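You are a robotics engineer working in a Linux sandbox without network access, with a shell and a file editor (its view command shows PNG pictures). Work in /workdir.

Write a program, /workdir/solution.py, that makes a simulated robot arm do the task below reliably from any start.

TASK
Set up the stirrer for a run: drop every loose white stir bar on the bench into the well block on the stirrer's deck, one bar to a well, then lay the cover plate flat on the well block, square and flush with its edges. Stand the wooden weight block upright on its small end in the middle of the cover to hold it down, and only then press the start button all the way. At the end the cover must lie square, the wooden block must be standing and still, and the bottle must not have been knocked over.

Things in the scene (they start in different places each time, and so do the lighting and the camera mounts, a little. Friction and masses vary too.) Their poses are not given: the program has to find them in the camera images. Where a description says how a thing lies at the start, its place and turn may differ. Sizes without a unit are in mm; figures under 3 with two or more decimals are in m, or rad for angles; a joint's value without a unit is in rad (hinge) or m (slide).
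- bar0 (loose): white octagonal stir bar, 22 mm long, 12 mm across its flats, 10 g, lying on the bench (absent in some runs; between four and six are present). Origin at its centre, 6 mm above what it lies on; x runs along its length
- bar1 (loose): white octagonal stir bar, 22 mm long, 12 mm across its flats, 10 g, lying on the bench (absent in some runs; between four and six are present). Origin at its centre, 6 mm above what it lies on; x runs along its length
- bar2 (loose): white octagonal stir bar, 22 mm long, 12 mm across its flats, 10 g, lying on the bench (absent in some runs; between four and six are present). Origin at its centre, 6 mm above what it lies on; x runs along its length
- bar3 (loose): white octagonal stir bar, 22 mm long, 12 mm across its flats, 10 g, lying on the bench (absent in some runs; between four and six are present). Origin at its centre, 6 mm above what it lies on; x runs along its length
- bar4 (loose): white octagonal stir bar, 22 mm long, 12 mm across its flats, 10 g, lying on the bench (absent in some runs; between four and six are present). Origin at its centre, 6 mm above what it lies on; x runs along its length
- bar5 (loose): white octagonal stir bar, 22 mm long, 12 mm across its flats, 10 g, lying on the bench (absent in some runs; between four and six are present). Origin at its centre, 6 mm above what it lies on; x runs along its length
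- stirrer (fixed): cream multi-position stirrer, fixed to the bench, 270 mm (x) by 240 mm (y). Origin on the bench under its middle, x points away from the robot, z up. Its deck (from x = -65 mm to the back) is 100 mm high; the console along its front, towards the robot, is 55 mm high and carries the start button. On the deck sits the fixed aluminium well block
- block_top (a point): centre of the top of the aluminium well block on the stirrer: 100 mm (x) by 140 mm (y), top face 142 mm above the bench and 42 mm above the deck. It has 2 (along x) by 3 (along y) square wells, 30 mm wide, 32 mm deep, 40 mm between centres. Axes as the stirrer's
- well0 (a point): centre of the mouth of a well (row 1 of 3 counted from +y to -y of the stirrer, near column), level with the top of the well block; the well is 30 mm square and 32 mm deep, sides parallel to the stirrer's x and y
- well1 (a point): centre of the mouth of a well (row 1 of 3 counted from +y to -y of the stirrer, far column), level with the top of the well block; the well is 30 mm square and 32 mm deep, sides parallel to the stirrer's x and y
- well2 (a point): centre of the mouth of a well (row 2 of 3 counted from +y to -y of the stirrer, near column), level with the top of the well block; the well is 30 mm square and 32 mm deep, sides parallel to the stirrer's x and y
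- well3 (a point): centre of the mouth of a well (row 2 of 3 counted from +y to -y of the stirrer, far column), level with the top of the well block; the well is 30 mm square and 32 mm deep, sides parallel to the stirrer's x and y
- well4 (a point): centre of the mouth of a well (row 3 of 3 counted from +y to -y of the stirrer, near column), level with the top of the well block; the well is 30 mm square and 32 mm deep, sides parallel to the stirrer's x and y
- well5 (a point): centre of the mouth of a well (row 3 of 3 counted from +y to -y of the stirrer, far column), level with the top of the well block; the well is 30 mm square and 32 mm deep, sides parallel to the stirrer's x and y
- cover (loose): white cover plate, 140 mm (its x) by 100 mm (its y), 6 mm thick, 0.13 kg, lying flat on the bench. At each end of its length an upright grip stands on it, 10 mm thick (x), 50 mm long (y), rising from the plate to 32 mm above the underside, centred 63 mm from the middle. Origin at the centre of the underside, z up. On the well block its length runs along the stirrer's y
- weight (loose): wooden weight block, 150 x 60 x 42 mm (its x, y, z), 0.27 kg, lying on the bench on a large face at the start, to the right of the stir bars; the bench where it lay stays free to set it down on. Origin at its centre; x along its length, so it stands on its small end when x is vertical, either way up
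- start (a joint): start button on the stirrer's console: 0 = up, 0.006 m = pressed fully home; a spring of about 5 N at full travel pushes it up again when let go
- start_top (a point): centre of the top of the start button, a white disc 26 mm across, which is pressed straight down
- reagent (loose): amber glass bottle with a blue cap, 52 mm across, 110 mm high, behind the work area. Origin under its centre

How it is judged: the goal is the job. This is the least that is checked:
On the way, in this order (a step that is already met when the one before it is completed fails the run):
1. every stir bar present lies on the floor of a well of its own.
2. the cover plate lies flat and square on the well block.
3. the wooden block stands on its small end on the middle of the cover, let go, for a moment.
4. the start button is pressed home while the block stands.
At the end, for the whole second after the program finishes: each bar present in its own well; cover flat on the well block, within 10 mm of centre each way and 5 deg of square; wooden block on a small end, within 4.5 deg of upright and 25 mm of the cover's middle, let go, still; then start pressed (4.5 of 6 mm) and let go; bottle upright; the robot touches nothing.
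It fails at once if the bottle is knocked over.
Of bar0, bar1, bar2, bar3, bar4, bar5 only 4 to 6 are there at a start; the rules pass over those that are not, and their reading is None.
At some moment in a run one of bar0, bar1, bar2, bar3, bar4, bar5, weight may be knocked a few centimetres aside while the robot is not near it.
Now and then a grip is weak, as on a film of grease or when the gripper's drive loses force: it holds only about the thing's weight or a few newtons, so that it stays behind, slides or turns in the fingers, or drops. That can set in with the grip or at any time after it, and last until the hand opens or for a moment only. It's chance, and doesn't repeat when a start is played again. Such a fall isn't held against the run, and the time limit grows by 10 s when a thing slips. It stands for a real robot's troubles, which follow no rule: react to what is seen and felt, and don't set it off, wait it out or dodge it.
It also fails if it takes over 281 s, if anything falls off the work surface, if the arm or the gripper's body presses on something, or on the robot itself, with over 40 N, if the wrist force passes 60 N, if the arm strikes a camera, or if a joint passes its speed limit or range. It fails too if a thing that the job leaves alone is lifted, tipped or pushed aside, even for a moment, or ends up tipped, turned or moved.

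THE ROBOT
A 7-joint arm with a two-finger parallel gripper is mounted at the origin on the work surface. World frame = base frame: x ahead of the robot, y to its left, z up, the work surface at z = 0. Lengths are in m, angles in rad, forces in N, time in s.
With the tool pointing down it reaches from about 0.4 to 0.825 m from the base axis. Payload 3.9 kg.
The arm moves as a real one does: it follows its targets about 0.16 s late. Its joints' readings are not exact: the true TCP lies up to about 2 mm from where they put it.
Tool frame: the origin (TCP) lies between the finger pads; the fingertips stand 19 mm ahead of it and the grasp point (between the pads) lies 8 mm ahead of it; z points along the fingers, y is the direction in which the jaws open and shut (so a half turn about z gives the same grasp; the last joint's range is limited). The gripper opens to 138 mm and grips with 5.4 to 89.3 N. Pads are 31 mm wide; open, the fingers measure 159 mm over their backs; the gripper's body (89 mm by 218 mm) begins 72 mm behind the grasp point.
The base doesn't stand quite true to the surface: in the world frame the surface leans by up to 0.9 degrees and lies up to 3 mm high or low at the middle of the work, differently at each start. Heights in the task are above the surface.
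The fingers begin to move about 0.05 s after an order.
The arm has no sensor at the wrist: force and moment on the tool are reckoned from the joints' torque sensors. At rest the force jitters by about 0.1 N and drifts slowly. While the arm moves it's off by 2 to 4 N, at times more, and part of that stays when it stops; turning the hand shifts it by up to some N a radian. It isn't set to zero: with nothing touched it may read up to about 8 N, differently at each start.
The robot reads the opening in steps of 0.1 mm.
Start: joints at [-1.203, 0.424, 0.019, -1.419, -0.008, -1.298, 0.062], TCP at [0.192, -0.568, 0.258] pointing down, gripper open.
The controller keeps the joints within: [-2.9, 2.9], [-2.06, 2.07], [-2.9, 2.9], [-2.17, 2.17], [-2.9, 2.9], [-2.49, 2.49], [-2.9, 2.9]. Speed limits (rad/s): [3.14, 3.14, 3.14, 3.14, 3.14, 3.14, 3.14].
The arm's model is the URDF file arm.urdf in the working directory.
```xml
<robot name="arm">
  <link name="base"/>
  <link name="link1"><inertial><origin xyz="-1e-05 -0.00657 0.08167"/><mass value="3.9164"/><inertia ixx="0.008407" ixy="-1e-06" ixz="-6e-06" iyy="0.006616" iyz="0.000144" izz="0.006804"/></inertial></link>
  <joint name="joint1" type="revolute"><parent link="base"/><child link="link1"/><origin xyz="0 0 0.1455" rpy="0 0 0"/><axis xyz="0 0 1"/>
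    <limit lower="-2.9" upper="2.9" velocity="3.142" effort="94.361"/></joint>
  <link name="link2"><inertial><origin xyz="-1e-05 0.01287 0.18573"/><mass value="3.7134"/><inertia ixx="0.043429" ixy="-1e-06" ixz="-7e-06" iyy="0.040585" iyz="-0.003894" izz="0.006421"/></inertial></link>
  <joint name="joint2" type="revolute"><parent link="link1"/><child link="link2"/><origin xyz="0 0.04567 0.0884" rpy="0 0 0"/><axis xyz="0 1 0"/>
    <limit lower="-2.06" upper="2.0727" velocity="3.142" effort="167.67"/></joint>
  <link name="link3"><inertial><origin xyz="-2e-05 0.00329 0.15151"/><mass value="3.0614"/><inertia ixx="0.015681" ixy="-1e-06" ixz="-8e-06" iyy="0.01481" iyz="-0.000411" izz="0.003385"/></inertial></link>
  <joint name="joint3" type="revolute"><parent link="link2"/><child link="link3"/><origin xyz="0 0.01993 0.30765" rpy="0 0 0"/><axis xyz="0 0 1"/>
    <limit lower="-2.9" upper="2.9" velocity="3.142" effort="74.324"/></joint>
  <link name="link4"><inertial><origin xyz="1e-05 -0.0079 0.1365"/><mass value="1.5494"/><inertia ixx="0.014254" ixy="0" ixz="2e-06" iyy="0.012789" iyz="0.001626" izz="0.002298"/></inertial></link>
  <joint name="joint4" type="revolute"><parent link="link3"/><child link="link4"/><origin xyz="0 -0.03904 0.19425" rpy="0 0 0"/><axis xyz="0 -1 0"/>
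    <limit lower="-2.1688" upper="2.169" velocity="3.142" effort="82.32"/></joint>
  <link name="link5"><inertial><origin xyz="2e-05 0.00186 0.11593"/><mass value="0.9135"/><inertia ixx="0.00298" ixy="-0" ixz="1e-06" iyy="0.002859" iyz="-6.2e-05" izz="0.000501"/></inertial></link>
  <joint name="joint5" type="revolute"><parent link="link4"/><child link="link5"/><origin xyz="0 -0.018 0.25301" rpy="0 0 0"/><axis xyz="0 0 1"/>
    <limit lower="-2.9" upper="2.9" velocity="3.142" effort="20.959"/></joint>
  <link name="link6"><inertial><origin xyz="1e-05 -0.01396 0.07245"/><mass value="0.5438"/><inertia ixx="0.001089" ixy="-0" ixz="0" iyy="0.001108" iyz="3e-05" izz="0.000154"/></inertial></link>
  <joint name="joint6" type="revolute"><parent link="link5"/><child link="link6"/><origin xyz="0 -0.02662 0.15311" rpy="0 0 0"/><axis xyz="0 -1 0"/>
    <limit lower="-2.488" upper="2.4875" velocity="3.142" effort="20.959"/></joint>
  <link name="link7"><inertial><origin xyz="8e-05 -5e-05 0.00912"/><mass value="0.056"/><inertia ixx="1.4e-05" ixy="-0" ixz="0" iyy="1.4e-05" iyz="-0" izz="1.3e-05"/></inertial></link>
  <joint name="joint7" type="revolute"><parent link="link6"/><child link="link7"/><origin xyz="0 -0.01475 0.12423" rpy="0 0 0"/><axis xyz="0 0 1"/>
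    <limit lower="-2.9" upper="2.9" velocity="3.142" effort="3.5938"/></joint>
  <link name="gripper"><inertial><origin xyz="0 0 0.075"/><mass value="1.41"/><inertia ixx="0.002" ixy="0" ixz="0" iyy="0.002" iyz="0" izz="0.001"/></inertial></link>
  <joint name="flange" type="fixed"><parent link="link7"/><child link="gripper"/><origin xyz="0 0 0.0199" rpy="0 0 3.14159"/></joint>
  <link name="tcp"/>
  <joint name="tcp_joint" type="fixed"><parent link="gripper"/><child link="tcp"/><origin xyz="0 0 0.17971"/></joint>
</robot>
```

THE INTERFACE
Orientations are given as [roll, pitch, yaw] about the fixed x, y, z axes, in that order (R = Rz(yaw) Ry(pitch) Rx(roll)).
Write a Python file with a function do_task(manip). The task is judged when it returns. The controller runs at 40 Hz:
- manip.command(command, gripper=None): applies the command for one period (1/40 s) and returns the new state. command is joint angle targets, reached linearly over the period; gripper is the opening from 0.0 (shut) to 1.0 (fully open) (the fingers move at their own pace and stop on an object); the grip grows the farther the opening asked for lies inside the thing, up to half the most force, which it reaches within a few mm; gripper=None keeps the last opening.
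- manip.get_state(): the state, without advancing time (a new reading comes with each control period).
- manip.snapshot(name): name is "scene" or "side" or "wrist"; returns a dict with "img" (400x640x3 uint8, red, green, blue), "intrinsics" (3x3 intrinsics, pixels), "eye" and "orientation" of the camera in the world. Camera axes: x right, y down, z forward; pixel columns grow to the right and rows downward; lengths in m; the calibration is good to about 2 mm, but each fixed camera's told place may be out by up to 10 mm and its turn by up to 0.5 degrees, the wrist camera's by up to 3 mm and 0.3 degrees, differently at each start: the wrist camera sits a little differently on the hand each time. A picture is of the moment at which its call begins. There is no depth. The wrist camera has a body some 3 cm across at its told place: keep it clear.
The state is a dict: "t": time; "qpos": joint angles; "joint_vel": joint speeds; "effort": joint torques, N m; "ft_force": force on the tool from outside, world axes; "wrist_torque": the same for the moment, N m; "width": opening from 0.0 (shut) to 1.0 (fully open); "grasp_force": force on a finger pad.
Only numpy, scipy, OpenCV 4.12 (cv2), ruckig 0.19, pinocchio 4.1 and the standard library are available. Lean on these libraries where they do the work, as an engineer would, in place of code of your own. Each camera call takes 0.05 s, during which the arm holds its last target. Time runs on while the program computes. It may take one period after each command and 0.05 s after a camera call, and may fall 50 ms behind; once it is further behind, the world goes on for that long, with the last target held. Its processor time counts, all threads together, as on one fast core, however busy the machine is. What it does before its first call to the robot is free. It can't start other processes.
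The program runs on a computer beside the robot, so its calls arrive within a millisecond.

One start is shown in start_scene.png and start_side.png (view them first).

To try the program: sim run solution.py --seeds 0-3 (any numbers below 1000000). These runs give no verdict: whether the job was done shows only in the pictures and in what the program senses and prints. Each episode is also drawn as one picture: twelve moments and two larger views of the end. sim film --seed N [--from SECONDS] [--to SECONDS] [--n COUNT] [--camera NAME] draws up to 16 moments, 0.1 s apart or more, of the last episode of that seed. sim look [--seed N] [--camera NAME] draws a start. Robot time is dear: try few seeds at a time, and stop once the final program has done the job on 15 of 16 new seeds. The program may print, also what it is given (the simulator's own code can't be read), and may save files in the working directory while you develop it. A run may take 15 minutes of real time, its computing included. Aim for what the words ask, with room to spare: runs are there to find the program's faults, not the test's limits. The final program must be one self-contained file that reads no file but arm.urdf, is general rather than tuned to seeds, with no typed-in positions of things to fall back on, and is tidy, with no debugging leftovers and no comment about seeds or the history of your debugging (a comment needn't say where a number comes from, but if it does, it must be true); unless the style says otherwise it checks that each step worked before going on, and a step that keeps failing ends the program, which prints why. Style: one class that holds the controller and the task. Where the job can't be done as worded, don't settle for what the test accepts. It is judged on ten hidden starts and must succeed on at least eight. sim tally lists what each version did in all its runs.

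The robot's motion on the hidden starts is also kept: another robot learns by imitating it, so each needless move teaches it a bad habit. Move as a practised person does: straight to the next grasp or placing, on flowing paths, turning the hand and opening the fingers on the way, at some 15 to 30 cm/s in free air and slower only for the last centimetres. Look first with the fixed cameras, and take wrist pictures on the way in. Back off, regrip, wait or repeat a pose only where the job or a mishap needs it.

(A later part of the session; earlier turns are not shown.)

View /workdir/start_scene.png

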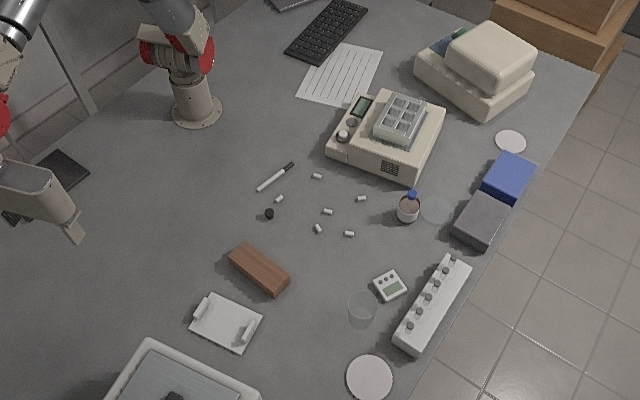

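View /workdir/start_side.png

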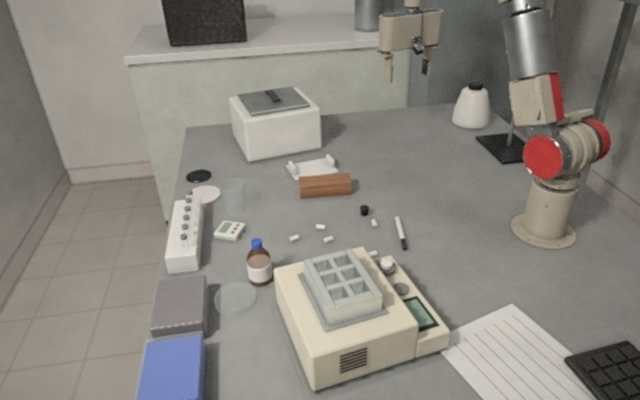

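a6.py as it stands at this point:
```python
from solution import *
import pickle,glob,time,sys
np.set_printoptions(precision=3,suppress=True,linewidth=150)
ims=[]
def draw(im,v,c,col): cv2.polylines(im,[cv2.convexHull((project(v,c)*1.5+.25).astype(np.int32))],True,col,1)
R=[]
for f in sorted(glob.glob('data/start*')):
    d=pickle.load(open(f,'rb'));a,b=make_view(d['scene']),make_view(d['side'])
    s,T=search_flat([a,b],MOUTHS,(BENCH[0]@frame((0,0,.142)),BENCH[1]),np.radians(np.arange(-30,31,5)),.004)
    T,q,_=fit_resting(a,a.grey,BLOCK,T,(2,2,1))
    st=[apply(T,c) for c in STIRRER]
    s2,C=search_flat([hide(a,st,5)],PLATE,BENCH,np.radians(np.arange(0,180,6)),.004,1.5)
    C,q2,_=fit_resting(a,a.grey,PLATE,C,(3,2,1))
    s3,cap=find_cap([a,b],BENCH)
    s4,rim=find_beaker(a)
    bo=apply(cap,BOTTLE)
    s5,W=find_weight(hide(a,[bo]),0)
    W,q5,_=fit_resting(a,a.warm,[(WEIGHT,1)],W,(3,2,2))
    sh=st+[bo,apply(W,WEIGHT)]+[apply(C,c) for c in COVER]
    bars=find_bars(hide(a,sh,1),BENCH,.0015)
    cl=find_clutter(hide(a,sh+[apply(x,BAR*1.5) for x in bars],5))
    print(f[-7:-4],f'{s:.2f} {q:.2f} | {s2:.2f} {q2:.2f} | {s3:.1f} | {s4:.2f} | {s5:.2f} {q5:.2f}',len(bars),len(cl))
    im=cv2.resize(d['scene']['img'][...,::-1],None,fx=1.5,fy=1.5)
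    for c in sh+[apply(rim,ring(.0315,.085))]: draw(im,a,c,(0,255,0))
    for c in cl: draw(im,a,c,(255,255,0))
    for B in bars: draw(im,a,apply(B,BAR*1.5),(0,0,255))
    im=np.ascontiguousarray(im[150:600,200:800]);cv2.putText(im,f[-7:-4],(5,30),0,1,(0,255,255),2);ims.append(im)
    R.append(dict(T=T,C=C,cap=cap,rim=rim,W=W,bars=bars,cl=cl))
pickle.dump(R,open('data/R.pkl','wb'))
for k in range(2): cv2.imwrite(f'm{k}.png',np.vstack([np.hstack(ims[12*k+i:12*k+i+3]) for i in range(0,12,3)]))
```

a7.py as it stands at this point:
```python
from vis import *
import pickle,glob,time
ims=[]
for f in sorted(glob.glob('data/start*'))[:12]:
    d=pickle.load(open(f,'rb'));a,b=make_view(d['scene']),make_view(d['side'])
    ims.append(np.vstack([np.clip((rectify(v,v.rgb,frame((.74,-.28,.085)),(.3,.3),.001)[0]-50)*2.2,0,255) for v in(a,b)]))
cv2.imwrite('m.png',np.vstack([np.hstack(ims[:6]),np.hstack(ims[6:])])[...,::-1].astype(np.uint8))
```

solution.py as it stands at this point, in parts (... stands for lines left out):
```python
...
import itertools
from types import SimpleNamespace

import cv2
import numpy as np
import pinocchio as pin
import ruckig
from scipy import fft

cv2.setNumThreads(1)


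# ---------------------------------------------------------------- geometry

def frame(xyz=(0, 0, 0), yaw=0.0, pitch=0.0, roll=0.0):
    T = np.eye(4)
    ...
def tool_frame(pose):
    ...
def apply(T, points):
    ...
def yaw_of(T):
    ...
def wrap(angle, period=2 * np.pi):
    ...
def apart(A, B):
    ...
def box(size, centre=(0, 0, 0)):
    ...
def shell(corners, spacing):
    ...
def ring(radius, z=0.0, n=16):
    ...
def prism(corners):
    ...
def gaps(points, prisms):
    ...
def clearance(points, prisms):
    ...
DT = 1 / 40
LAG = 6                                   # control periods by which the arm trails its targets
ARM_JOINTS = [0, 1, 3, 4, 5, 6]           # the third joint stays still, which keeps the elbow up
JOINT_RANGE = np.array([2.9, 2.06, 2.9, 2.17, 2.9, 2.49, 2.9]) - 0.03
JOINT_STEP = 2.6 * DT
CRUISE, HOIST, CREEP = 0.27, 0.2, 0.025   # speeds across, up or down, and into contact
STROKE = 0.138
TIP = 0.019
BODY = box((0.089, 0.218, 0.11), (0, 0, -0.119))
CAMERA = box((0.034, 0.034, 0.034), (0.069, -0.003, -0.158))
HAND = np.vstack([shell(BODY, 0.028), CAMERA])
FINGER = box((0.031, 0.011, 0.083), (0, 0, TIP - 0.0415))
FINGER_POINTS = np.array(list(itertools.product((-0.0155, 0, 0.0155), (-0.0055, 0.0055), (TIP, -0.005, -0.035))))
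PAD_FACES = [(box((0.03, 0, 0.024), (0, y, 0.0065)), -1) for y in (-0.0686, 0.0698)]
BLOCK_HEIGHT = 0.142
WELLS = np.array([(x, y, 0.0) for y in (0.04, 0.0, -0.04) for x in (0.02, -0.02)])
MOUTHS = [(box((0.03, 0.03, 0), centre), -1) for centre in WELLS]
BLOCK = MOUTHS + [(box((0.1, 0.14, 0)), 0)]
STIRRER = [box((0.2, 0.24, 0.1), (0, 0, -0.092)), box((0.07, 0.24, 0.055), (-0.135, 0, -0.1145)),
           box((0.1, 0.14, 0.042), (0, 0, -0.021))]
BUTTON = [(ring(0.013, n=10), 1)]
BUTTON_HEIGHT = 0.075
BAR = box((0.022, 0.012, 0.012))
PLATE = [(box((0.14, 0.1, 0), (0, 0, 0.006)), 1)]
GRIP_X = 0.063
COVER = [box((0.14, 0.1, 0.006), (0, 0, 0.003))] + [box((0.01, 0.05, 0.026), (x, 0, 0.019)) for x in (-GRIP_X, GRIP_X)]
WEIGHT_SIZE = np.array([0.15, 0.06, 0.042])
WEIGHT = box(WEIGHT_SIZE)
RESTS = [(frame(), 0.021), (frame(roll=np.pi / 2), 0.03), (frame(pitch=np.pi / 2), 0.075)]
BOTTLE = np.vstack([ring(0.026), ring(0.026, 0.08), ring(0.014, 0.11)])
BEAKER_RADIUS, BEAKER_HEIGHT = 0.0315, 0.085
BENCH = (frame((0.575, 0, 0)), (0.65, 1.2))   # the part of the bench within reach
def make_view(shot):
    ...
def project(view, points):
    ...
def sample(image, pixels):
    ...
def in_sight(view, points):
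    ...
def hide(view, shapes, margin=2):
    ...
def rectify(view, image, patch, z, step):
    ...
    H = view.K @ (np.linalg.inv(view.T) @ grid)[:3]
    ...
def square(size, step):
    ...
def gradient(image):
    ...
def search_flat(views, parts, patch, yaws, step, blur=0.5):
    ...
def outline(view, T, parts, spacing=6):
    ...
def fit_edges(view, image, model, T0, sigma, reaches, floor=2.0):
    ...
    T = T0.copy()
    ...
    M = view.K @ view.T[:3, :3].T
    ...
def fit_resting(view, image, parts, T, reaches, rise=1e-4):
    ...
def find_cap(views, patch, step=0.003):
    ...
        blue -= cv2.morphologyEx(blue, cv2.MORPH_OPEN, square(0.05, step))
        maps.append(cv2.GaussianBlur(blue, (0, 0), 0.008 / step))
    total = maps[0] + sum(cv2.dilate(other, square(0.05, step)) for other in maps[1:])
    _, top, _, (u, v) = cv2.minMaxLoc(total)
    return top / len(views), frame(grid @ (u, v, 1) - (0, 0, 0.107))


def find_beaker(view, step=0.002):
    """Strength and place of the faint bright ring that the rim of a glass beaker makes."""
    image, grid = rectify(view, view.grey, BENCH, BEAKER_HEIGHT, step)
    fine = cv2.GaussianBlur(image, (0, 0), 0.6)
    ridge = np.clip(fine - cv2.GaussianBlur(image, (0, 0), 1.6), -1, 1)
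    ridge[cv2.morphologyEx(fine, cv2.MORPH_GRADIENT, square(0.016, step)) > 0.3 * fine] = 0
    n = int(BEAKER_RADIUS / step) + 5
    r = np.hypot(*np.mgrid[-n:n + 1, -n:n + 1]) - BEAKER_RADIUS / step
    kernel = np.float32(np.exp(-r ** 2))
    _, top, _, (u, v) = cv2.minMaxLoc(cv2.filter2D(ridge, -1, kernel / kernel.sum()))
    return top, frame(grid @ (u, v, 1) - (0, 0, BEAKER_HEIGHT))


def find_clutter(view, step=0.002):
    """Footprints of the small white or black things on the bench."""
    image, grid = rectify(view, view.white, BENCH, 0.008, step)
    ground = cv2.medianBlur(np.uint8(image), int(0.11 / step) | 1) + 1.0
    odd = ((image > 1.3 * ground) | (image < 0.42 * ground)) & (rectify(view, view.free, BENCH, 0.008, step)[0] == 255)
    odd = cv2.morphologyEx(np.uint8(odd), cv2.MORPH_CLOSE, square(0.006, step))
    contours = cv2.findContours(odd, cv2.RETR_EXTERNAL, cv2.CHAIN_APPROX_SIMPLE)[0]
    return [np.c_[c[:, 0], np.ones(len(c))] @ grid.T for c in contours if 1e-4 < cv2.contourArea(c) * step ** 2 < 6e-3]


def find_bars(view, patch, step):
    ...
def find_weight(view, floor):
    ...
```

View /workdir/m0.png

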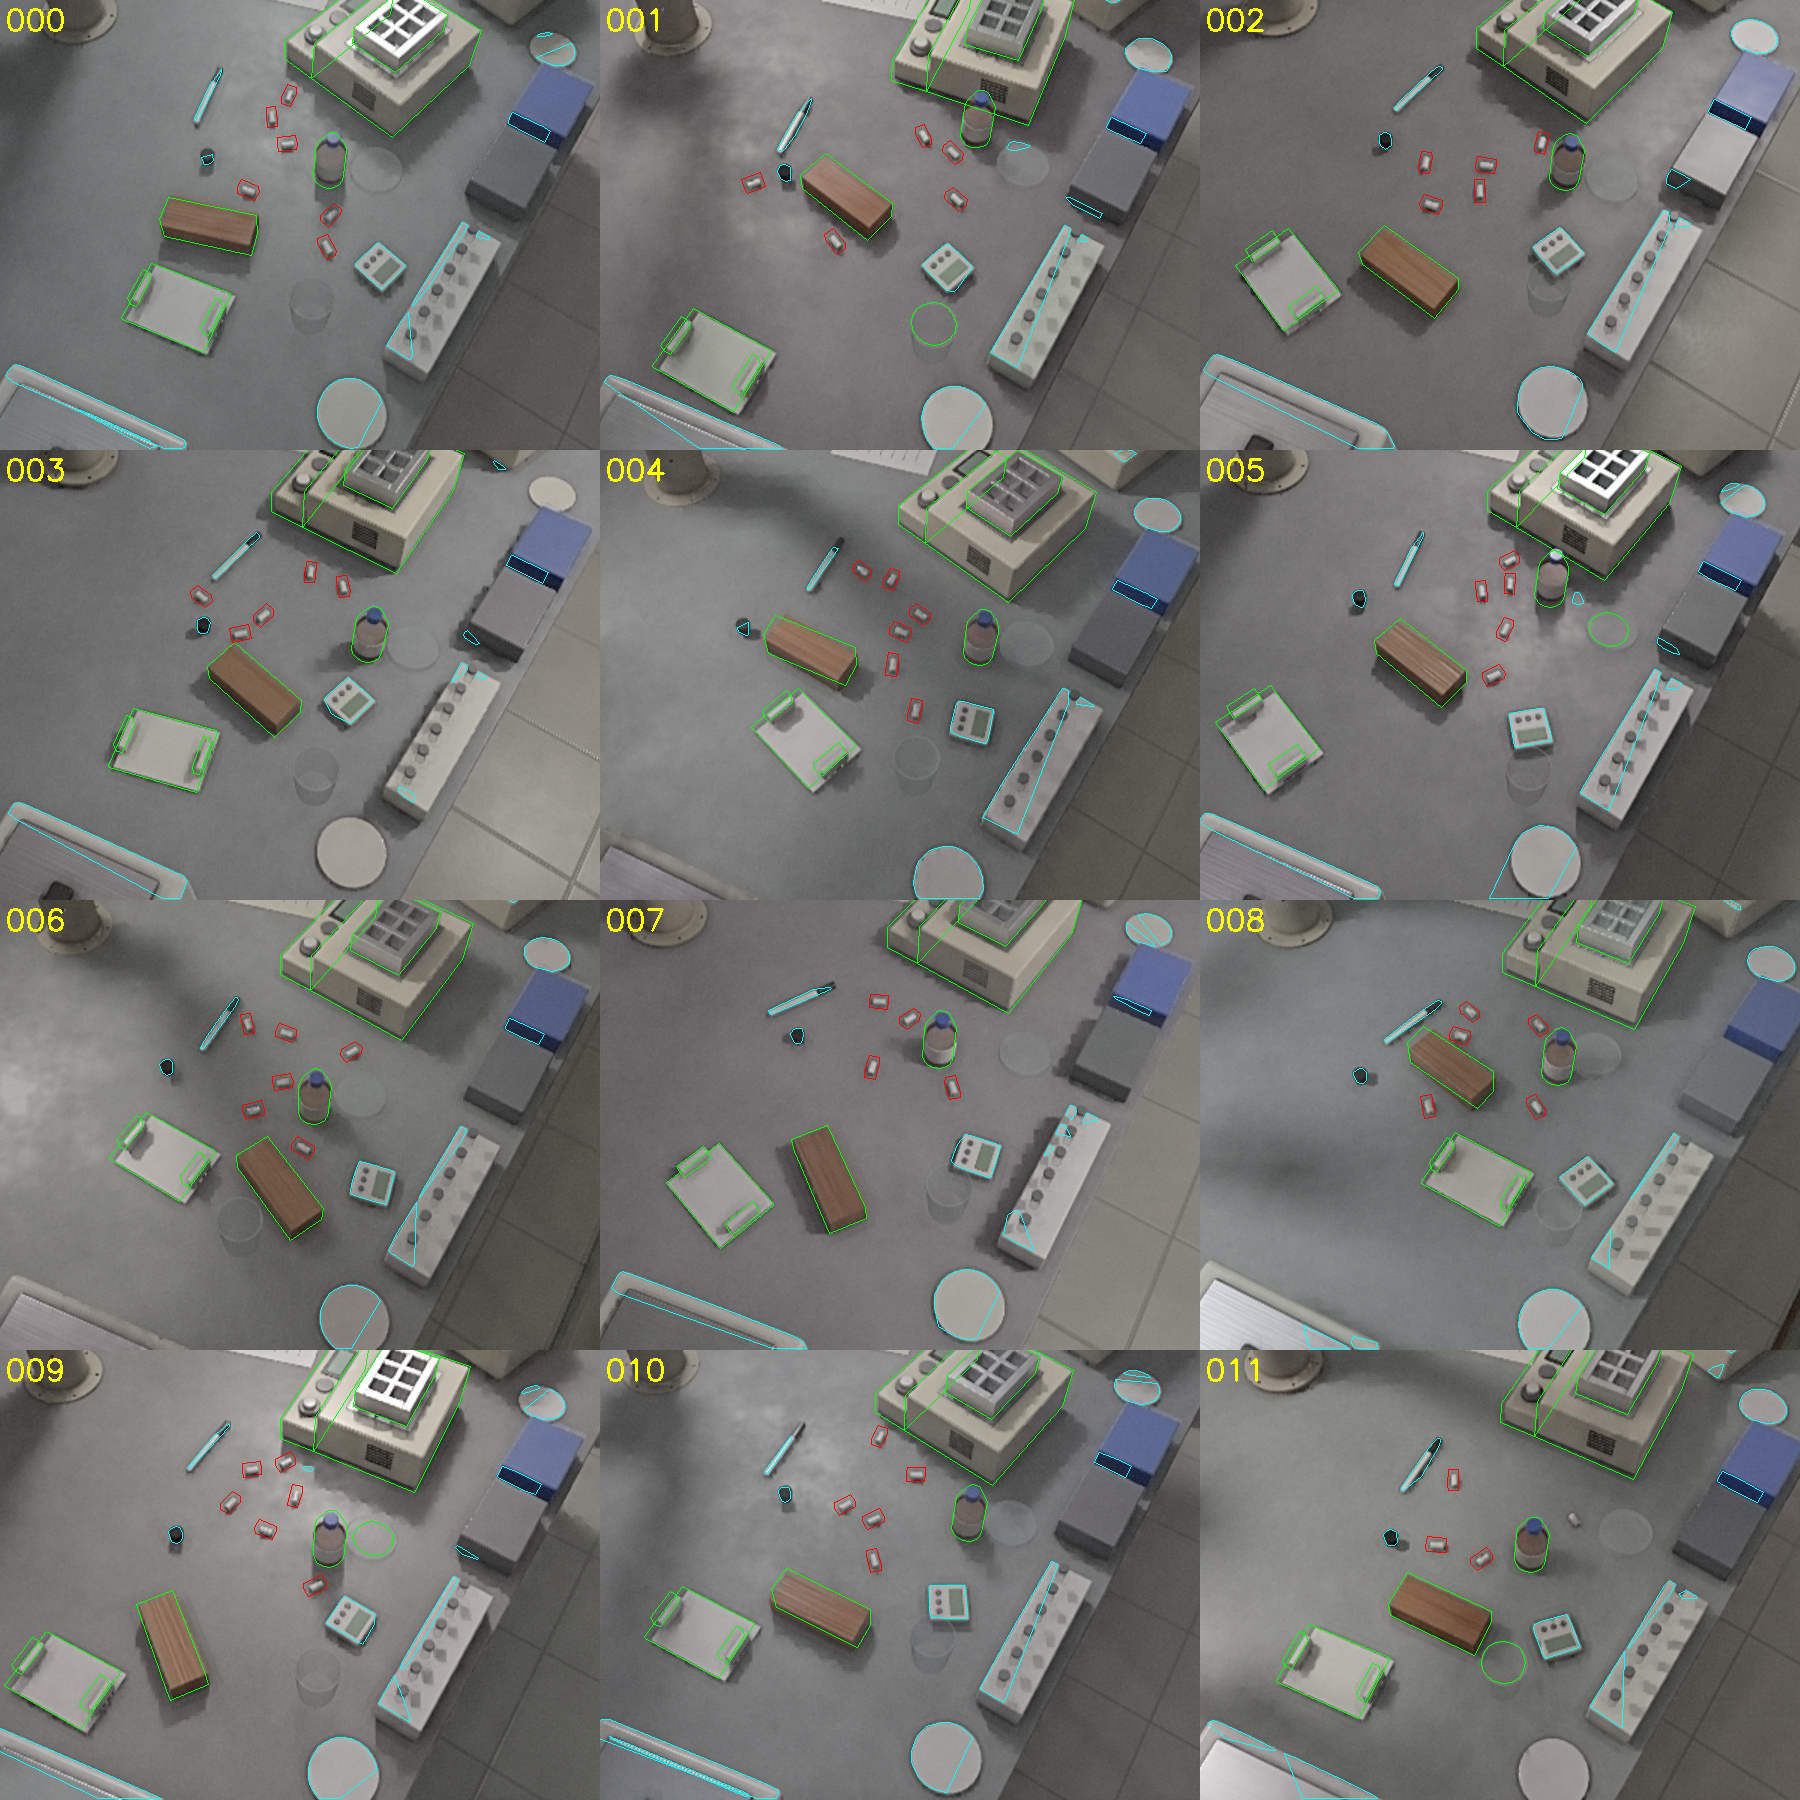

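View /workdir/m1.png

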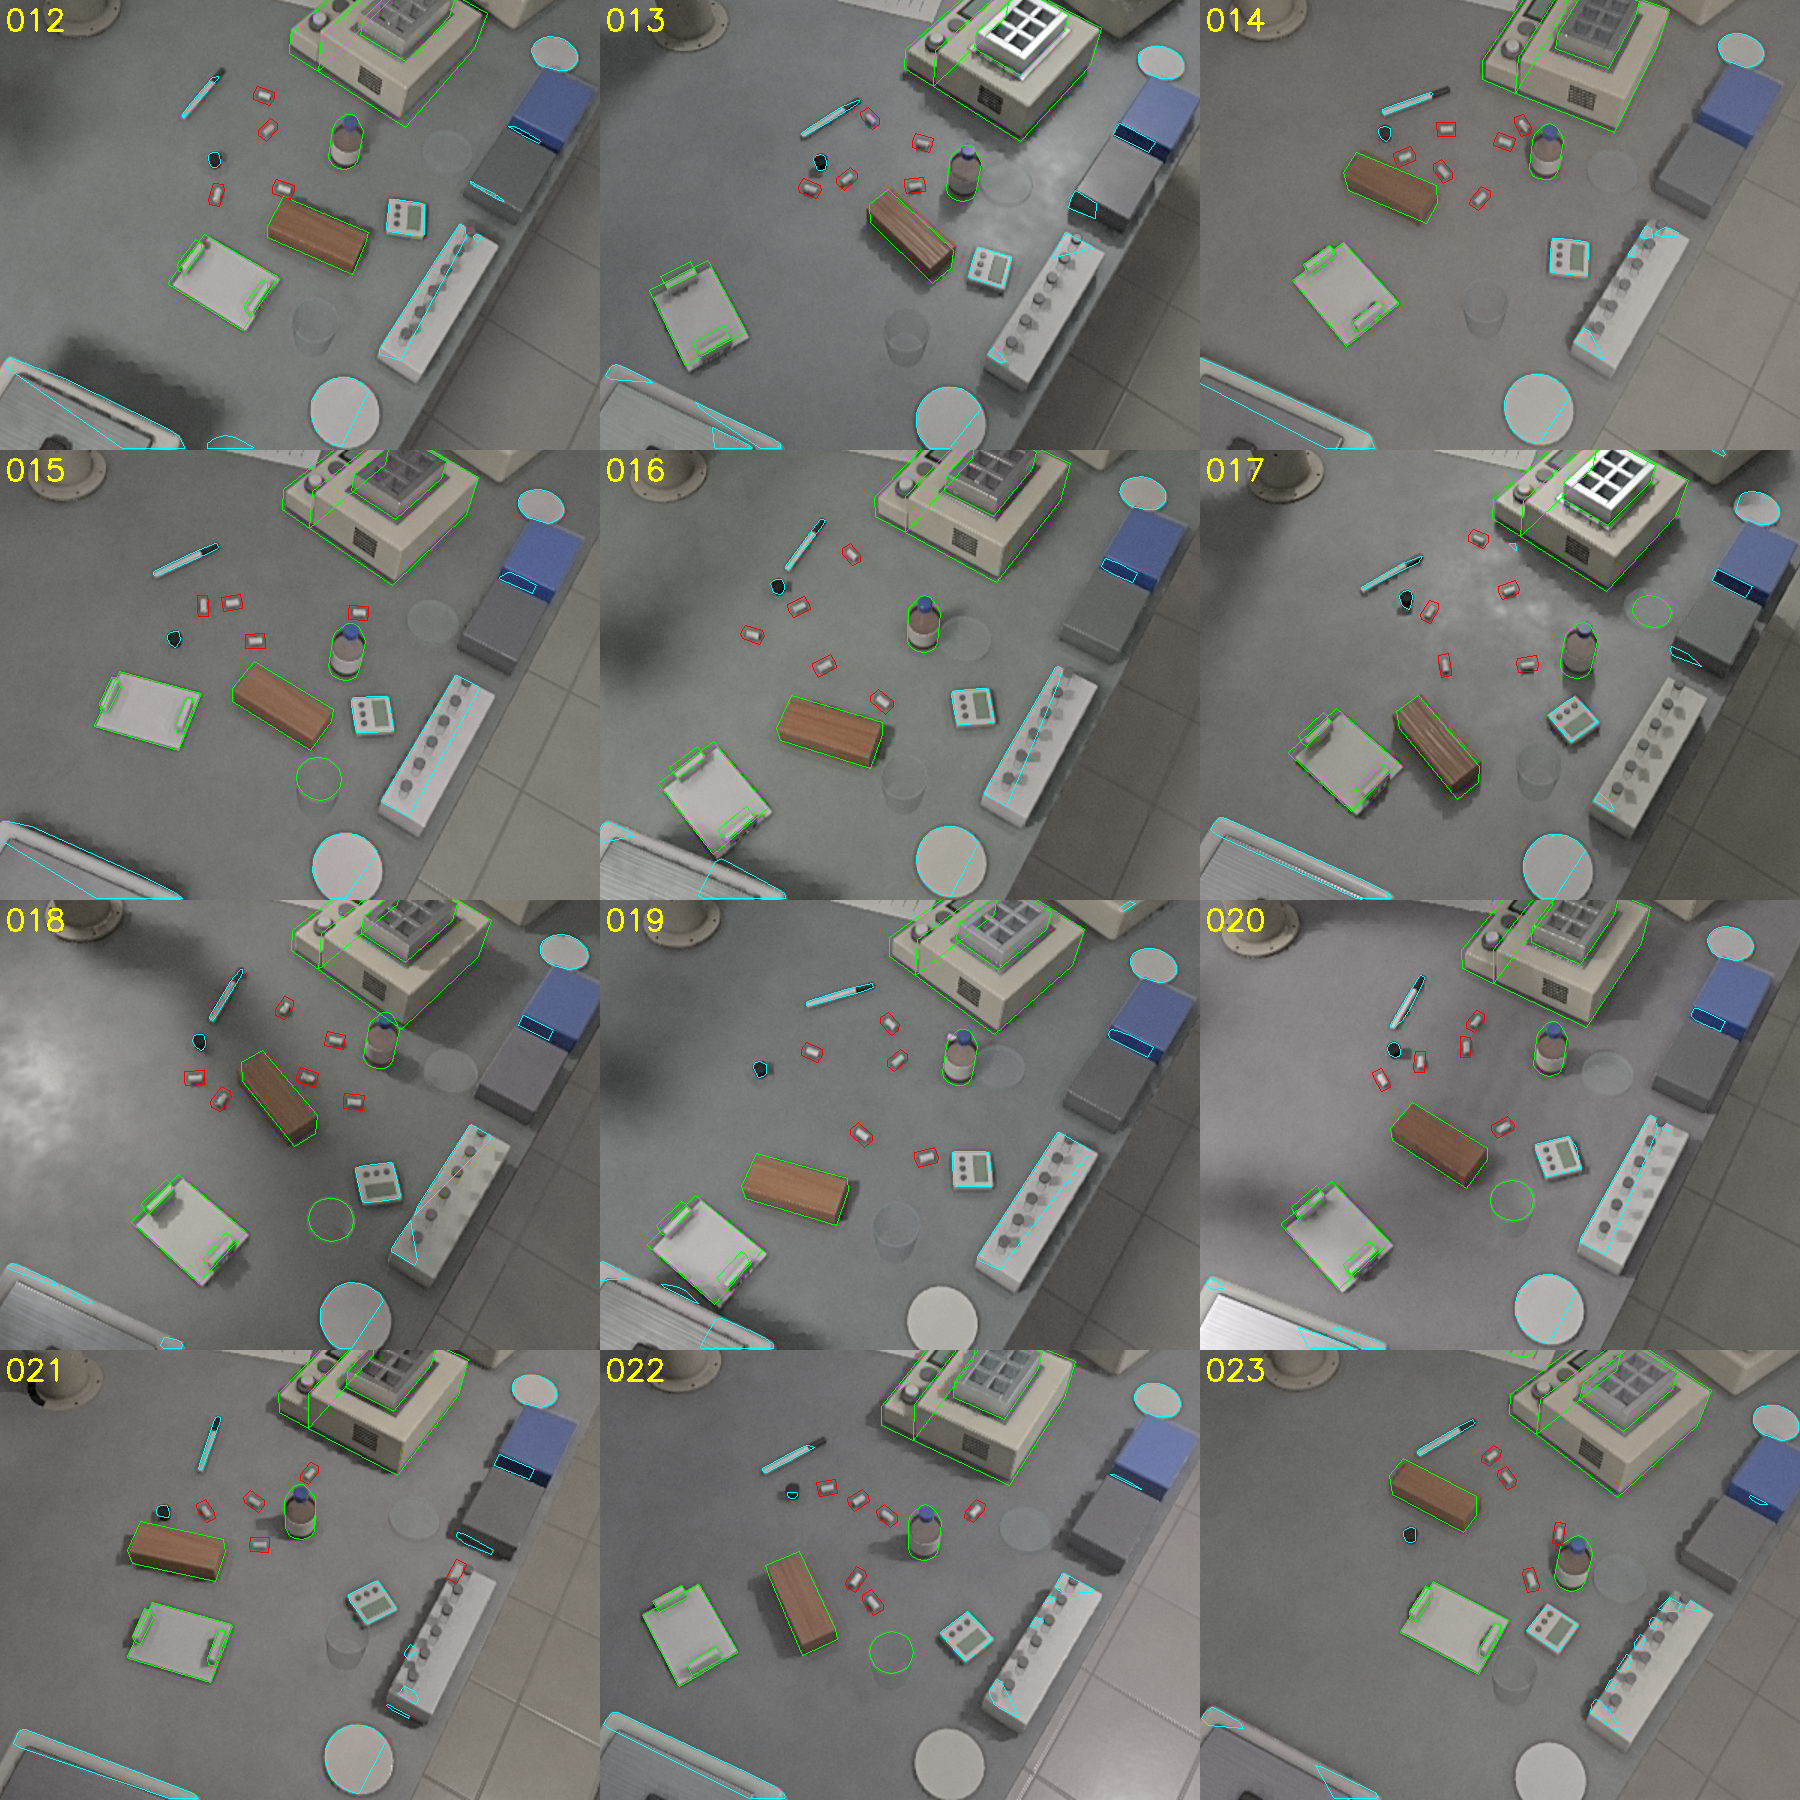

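```bash
cd /workdir; export OPENBLAS_NUM_THREADS=1; python - <<'E'
s=open('solution.py').read()
a=s.index('def find_beaker');b=s.index('def find_clutter')
s=s[:a]+'''def find_beaker(view, step=0.002):
    """Strength and place of the faint ring that the rim of a glass beaker makes."""
    image, grid = rectify(view, view.grey, BENCH, BEAKER_HEIGHT, step)
    g = gradient(cv2.GaussianBlur(image, (0, 0), 0.6))
    direction = g ** 2 / (np.abs(g) ** 2 + 1) * (rectify(view, view.free, BENCH, BEAKER_HEIGHT, step)[0] == 255)
    direction[cv2.dilate(np.abs(g), square(0.006, step)) > 8] = 0
    n = int(BEAKER_RADIUS / step) + 4
    v, u = np.mgrid[-n:n + 1, -n:n + 1]
    band = np.exp(-(np.hypot(u, v) - BEAKER_RADIUS / step) ** 2 / 3)
    score = signal.fftconvolve(direction, band * np.exp(-2j * np.arctan2(v, u)) / band.sum(), "same").real
    _, top, _, (u, v) = cv2.minMaxLoc(np.float32(score))
    return top, frame(grid @ (u, v, 1) - (0, 0, BEAKER_HEIGHT))


'''+s[b:]
s=s.replace("from scipy import fft","from scipy import fft, signal")
open('solution.py','w').write(s)
E
cat > a9.py <<'E'
from solution import *
import pickle,glob
np.set_printoptions(precision=3,suppress=True,linewidth=150)
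R=pickle.load(open('data/R.pkl','rb'))
def hand(o): return np.vstack([HAND]+[FINGER_POINTS+(0,s*(o/2+.0055),0) for s in(-1,1)])
for k,(f,r) in enumerate(zip(sorted(glob.glob('data/start*')),R)):
    a=make_view(pickle.load(open(f,'rb'))['scene'])
    s,B=find_beaker(hide(a,[apply(r['T'],c) for c in STIRRER]+[apply(r['cap'],BOTTLE)]))
    obs=[prism(apply(r['T'],c)) for c in STIRRER]+[[*r['cap'][:2,3],0,0,0,.026,.11],[*B[:2,3],0,0,0,.032,.087],prism(apply(r['W'],WEIGHT))]+[prism(apply(r['C'],c)) for c in COVER]
    obs+=[prism(c+(0,0,.012)) for c in r['cl']]
    out=[]
    for b in r['bars']:
        o=obs+[prism(apply(x,BAR)) for x in r['bars'] if x is not b]
        res=[]
        for tilts in([0],[0,-.25,.25,-.45,.45]):
          for dy,op in((0,.026),(np.pi/2,.036)):
            res.append(max(clearance(apply(tool_frame((*b[:2,3],.0215+.0155*abs(np.sin(t)),yaw_of(b)+dy,t)),hand(op)),o) for t in tilts)*1000)
        if res[0]<6: out.append((np.round(res).astype(int).tolist(),round(apart(b,r['cap'])*1000)))
    print(k,f'{s:.2f}',B[:2,3],out)
E
python a9.py
python - <<'E'
from solution import *
import pickle
d=pickle.load(open('data/start_001.pkl','rb'));v=make_view(d['side']);a=make_view(d['scene'])
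cv2.imwrite('m.png',np.vstack([np.hstack([rectify(w,d[n]['img'],(frame((.62,-.6,0)),(.5,.4)),z,.001)[0] for z in (0,.13,.16)]) for w,n in((v,'side'),(a,'scene'))])[...,::-1])
E
```

View /workdir/m.png

```text
0 0.42 [ 0.725 -0.271] [([-10, -13, 22, 15], 83), ([-3, 3, 28, 20], 97), ([-15, -5, 7, 15], 189)]
1 0.54 [ 0.779 -0.287] [([-18, -10, -11, 12], 59), ([-16, 9, -15, 15], 94)]
2 0.35 [0.835 0.389] [([-14, -18, 3, -2], 77)]
3 0.46 [ 0.765 -0.311] [([-5, -14, 24, -4], 179), ([-12, -14, 9, -5], 128)]
4 0.64 [ 0.729 -0.257] []
5 0.30 [ 0.757 -0.019] [([-13, 31, -5, 31], 122), ([-15, 3, -9, 12], 74), ([-15, -15, -5, -14], 101)]
6 0.48 [ 0.661 -0.349] [([-15, 0, -5, 14], 75), ([-15, -2, 4, 18], 76), ([-4, 33, 5, 33], 167), ([-2, -15, 14, -9], 139)]
7 0.32 [ 0.759 -0.247] [([-15, 33, 16, 40], 117), ([2, -14, 24, -9], 72), ([-16, 4, -5, 4], 90)]
8 0.30 [ 0.799 -0.251] [([-13, -1, 10, 15], 82), ([-14, -10, -9, -9], 101)]
9 0.45 [ 0.761 -0.271] [([-13, -24, 10, 6], 69), ([6, -15, 6, -4], 204)]
10 0.33 [ 0.771 -0.237] [([-15, -15, -4, 3], 139), ([-15, -3, 5, 11], 248)]
11 0.45 [ 0.719 -0.297] [([-5, -15, 23, 12], 81)]
12 0.35 [ 0.765 -0.299] [([5, 17, 9, 17], 127), ([1, 34, 15, 34], 142)]
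13 0.51 [ 0.747 -0.311] [([3, -2, 14, 14], 114)]
14 0.40 [ 0.721 -0.285] [([5, -18, 6, -5], 84), ([-15, -15, -7, -12], 93)]
15 0.47 [ 0.771 -0.301] [([-23, 27, -17, 27], 111)]
16 0.38 [ 0.757 -0.309] [([2, 20, 7, 20], 139)]
17 0.44 [ 0.771 -0.269] []
18 0.52 [ 0.771 -0.285] [([-16, 25, 2, 25], 108), ([-13, -15, 5, -9], 80)]
19 0.42 [ 0.731 -0.301] [([-11, 22, 18, 41], 108)]
20 0.63 [ 0.747 -0.275] []
21 0.40 [0.679 0.557] [([1, -13, 24, 7], 81)]
22 0.59 [ 0.707 -0.293] [([-4, -1, 4, 11], 136)]
23 0.43 [ 0.737 -0.283] [([-12, -3, -7, 20], 67), ([-1, 19, 7, 19], 223)]
```

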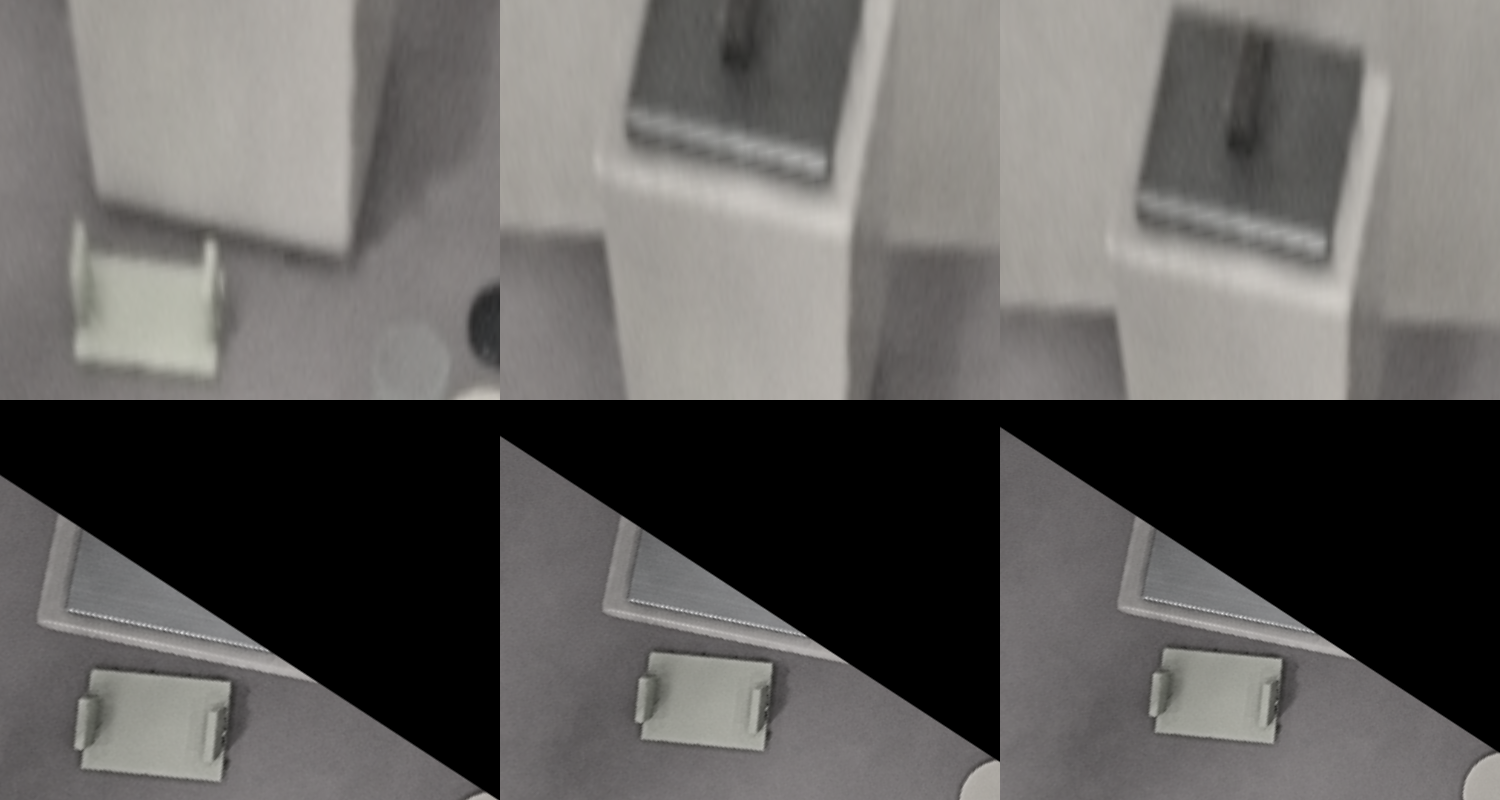

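```bash
cd /workdir; export OPENBLAS_NUM_THREADS=1; cat > a9.py <<'E'
from solution import *
import pickle,glob
R=pickle.load(open('data/R.pkl','rb'))
def hand(o): return np.vstack([shell(BODY,.012)]+[FINGER_POINTS+(0,s*(o/2+.0055),0) for s in(-1,1)])
for k,r in enumerate(R):
  for name,bot in(('cyl',[[*r['cap'][:2,3],0,0,0,.026,.11]]),):
    obs=[prism(apply(r['T'],c)) for c in STIRRER]+bot+[prism(apply(r['W'],WEIGHT))]
    obs+=[prism(c+(0,0,.012)) for c in r['cl'] if np.hypot(*(c.mean(0)[:2]-(.55,0)))<.3]
    for b in r['bars']:
        o=obs
        res=[]
        for t in (0,.25,-.25,.45,-.45,.65,-.65):
          row=[]
          for dy in np.radians(np.arange(0,180,15)):
            op=.012*abs(np.cos(dy))+.022*abs(np.sin(dy))+.014
            T=tool_frame((0,0,0,yaw_of(b)+dy,t));g=np.array([np.clip(.02*t,-.009,.009),0,0]);g[2]=.019+(.0025+.0155*abs(np.sin(t))-.006-g[0]*np.sin(t))/np.cos(t)
            T[:3,3]=b[:3,3]-T[:3,:3]@g
            row.append(clearance(apply(T,hand(op)),o)*1000)
          res.append(row)
        res=np.round(res).astype(int)
        if res[:5,[0,6]].max()<8: print(k,round(apart(b,r['cap'])*1000),'\n',res[[0]],'\n',res[1:5].max(0),'\n',res[5:].max(0))
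E
python a9.py; python - <<'E'
from solution import *
import pickle
R=pickle.load(open('data/R.pkl','rb'));ims=[]
for k in (3,9,21,22):
  d=pickle.load(open(f'data/start_{k:03d}.pkl','rb'));v=make_view(d['side']);c=find_cap([v],(R[k]['cap'],(.15,.15)),.001)[1];e=v.T[:3,3]-c[:3,3]
  im=rectify(v,d['side']['img'],(frame(c[:3,3]+(0,0,.05),np.arctan2(e[1],e[0])+np.pi/2,0,-np.pi/2),(.1,.16)),0,.00025)[0];im[::40,::4]=255;im[::4,::40]=255;ims.append(im)
cv2.imwrite('m.png',np.hstack(ims)[...,::-1])
E
```

View /workdir/m.png

```text
2 77 
 [[-14  -2 -15 -15 -15 -15 -17 -20 -21 -22 -24 -22]] 
 [  3  -9 -13 -13 -13 -11  -2  -2 -11 -15  -7   2] 
 [-21 -21 -22 -23 -19  -9   3  15  -1 -12 -14 -14]
5 101 
 [[-20 -23 -22 -14 -15 -15 -15 -15 -15 -15 -15 -20]] 
 [-12 -12 -12 -22 -12 -10 -17 -16  -6  -2  10   4] 
 [ -2 -12 -23 -22 -25 -25 -23 -11  -4   7  24  24]
7 90 
 [[-21 -20 -11   3   9   2   4   9  -1 -19 -23 -21]] 
 [-12   0   5   7  -3  -2   0  10  12  13  -7 -12] 
 [ -5   2 -14 -22 -23 -22  -5  11  19  29  13  -5]
8 101 
 [[-14 -14 -14 -21 -23 -20 -24 -14   6   3 -14 -14]] 
 [-11 -19 -13  -6  -8 -16 -12   2   8  -2  -2  -6] 
 [-22 -22  -9   0   2 -12 -23 -22 -21 -21 -23 -24]
9 204 
 [[  6   4   5 -15 -15 -15 -15 -15 -12   0   9   8]] 
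 [  2   7   5   4  -2 -11  -7   2  17  15  10   4] 
 [ 3  6  4  4  2 -9 -4  3 16 16 11  5]
10 139 
 [[-15 -15  -7   3  -5 -13 -15 -15 -15 -15 -15 -15]] 
 [ -6   3   4   3  -5  -8  -5  -6 -16 -24 -20 -14] 
 [ -2  15  15   3  -5 -22 -23 -10 -15 -30 -22  -9]
14 84 
 [[  5  -2  -6 -19 -19 -21 -21 -23 -16  -1  -2  -2]] 
 [  6   7  21  10  -7 -12 -12  -3   1  -6 -10  -3] 
 [  6  14  26  23  11  -5  -3 -14 -23 -22 -17  -4]
14 93 
 [[-15 -15 -15 -15 -21 -22 -22 -22 -20  -4 -11 -15]] 
 [-10 -16 -19 -12  -6  -7 -16 -15  -6  -3  -8  -5] 
 [-20 -21 -22  -9  -4   6  -9 -19 -20 -21 -20 -21]
18 80 
 [[-13  -4  -8 -23 -22 -21 -22 -24 -21 -13  -5 -13]] 
 [  3  16  19   9  -7 -12 -13 -15 -20 -16  -5  -2] 
 [  0   5  15  18  11  -5 -12 -23 -23 -21  -5   3]
```

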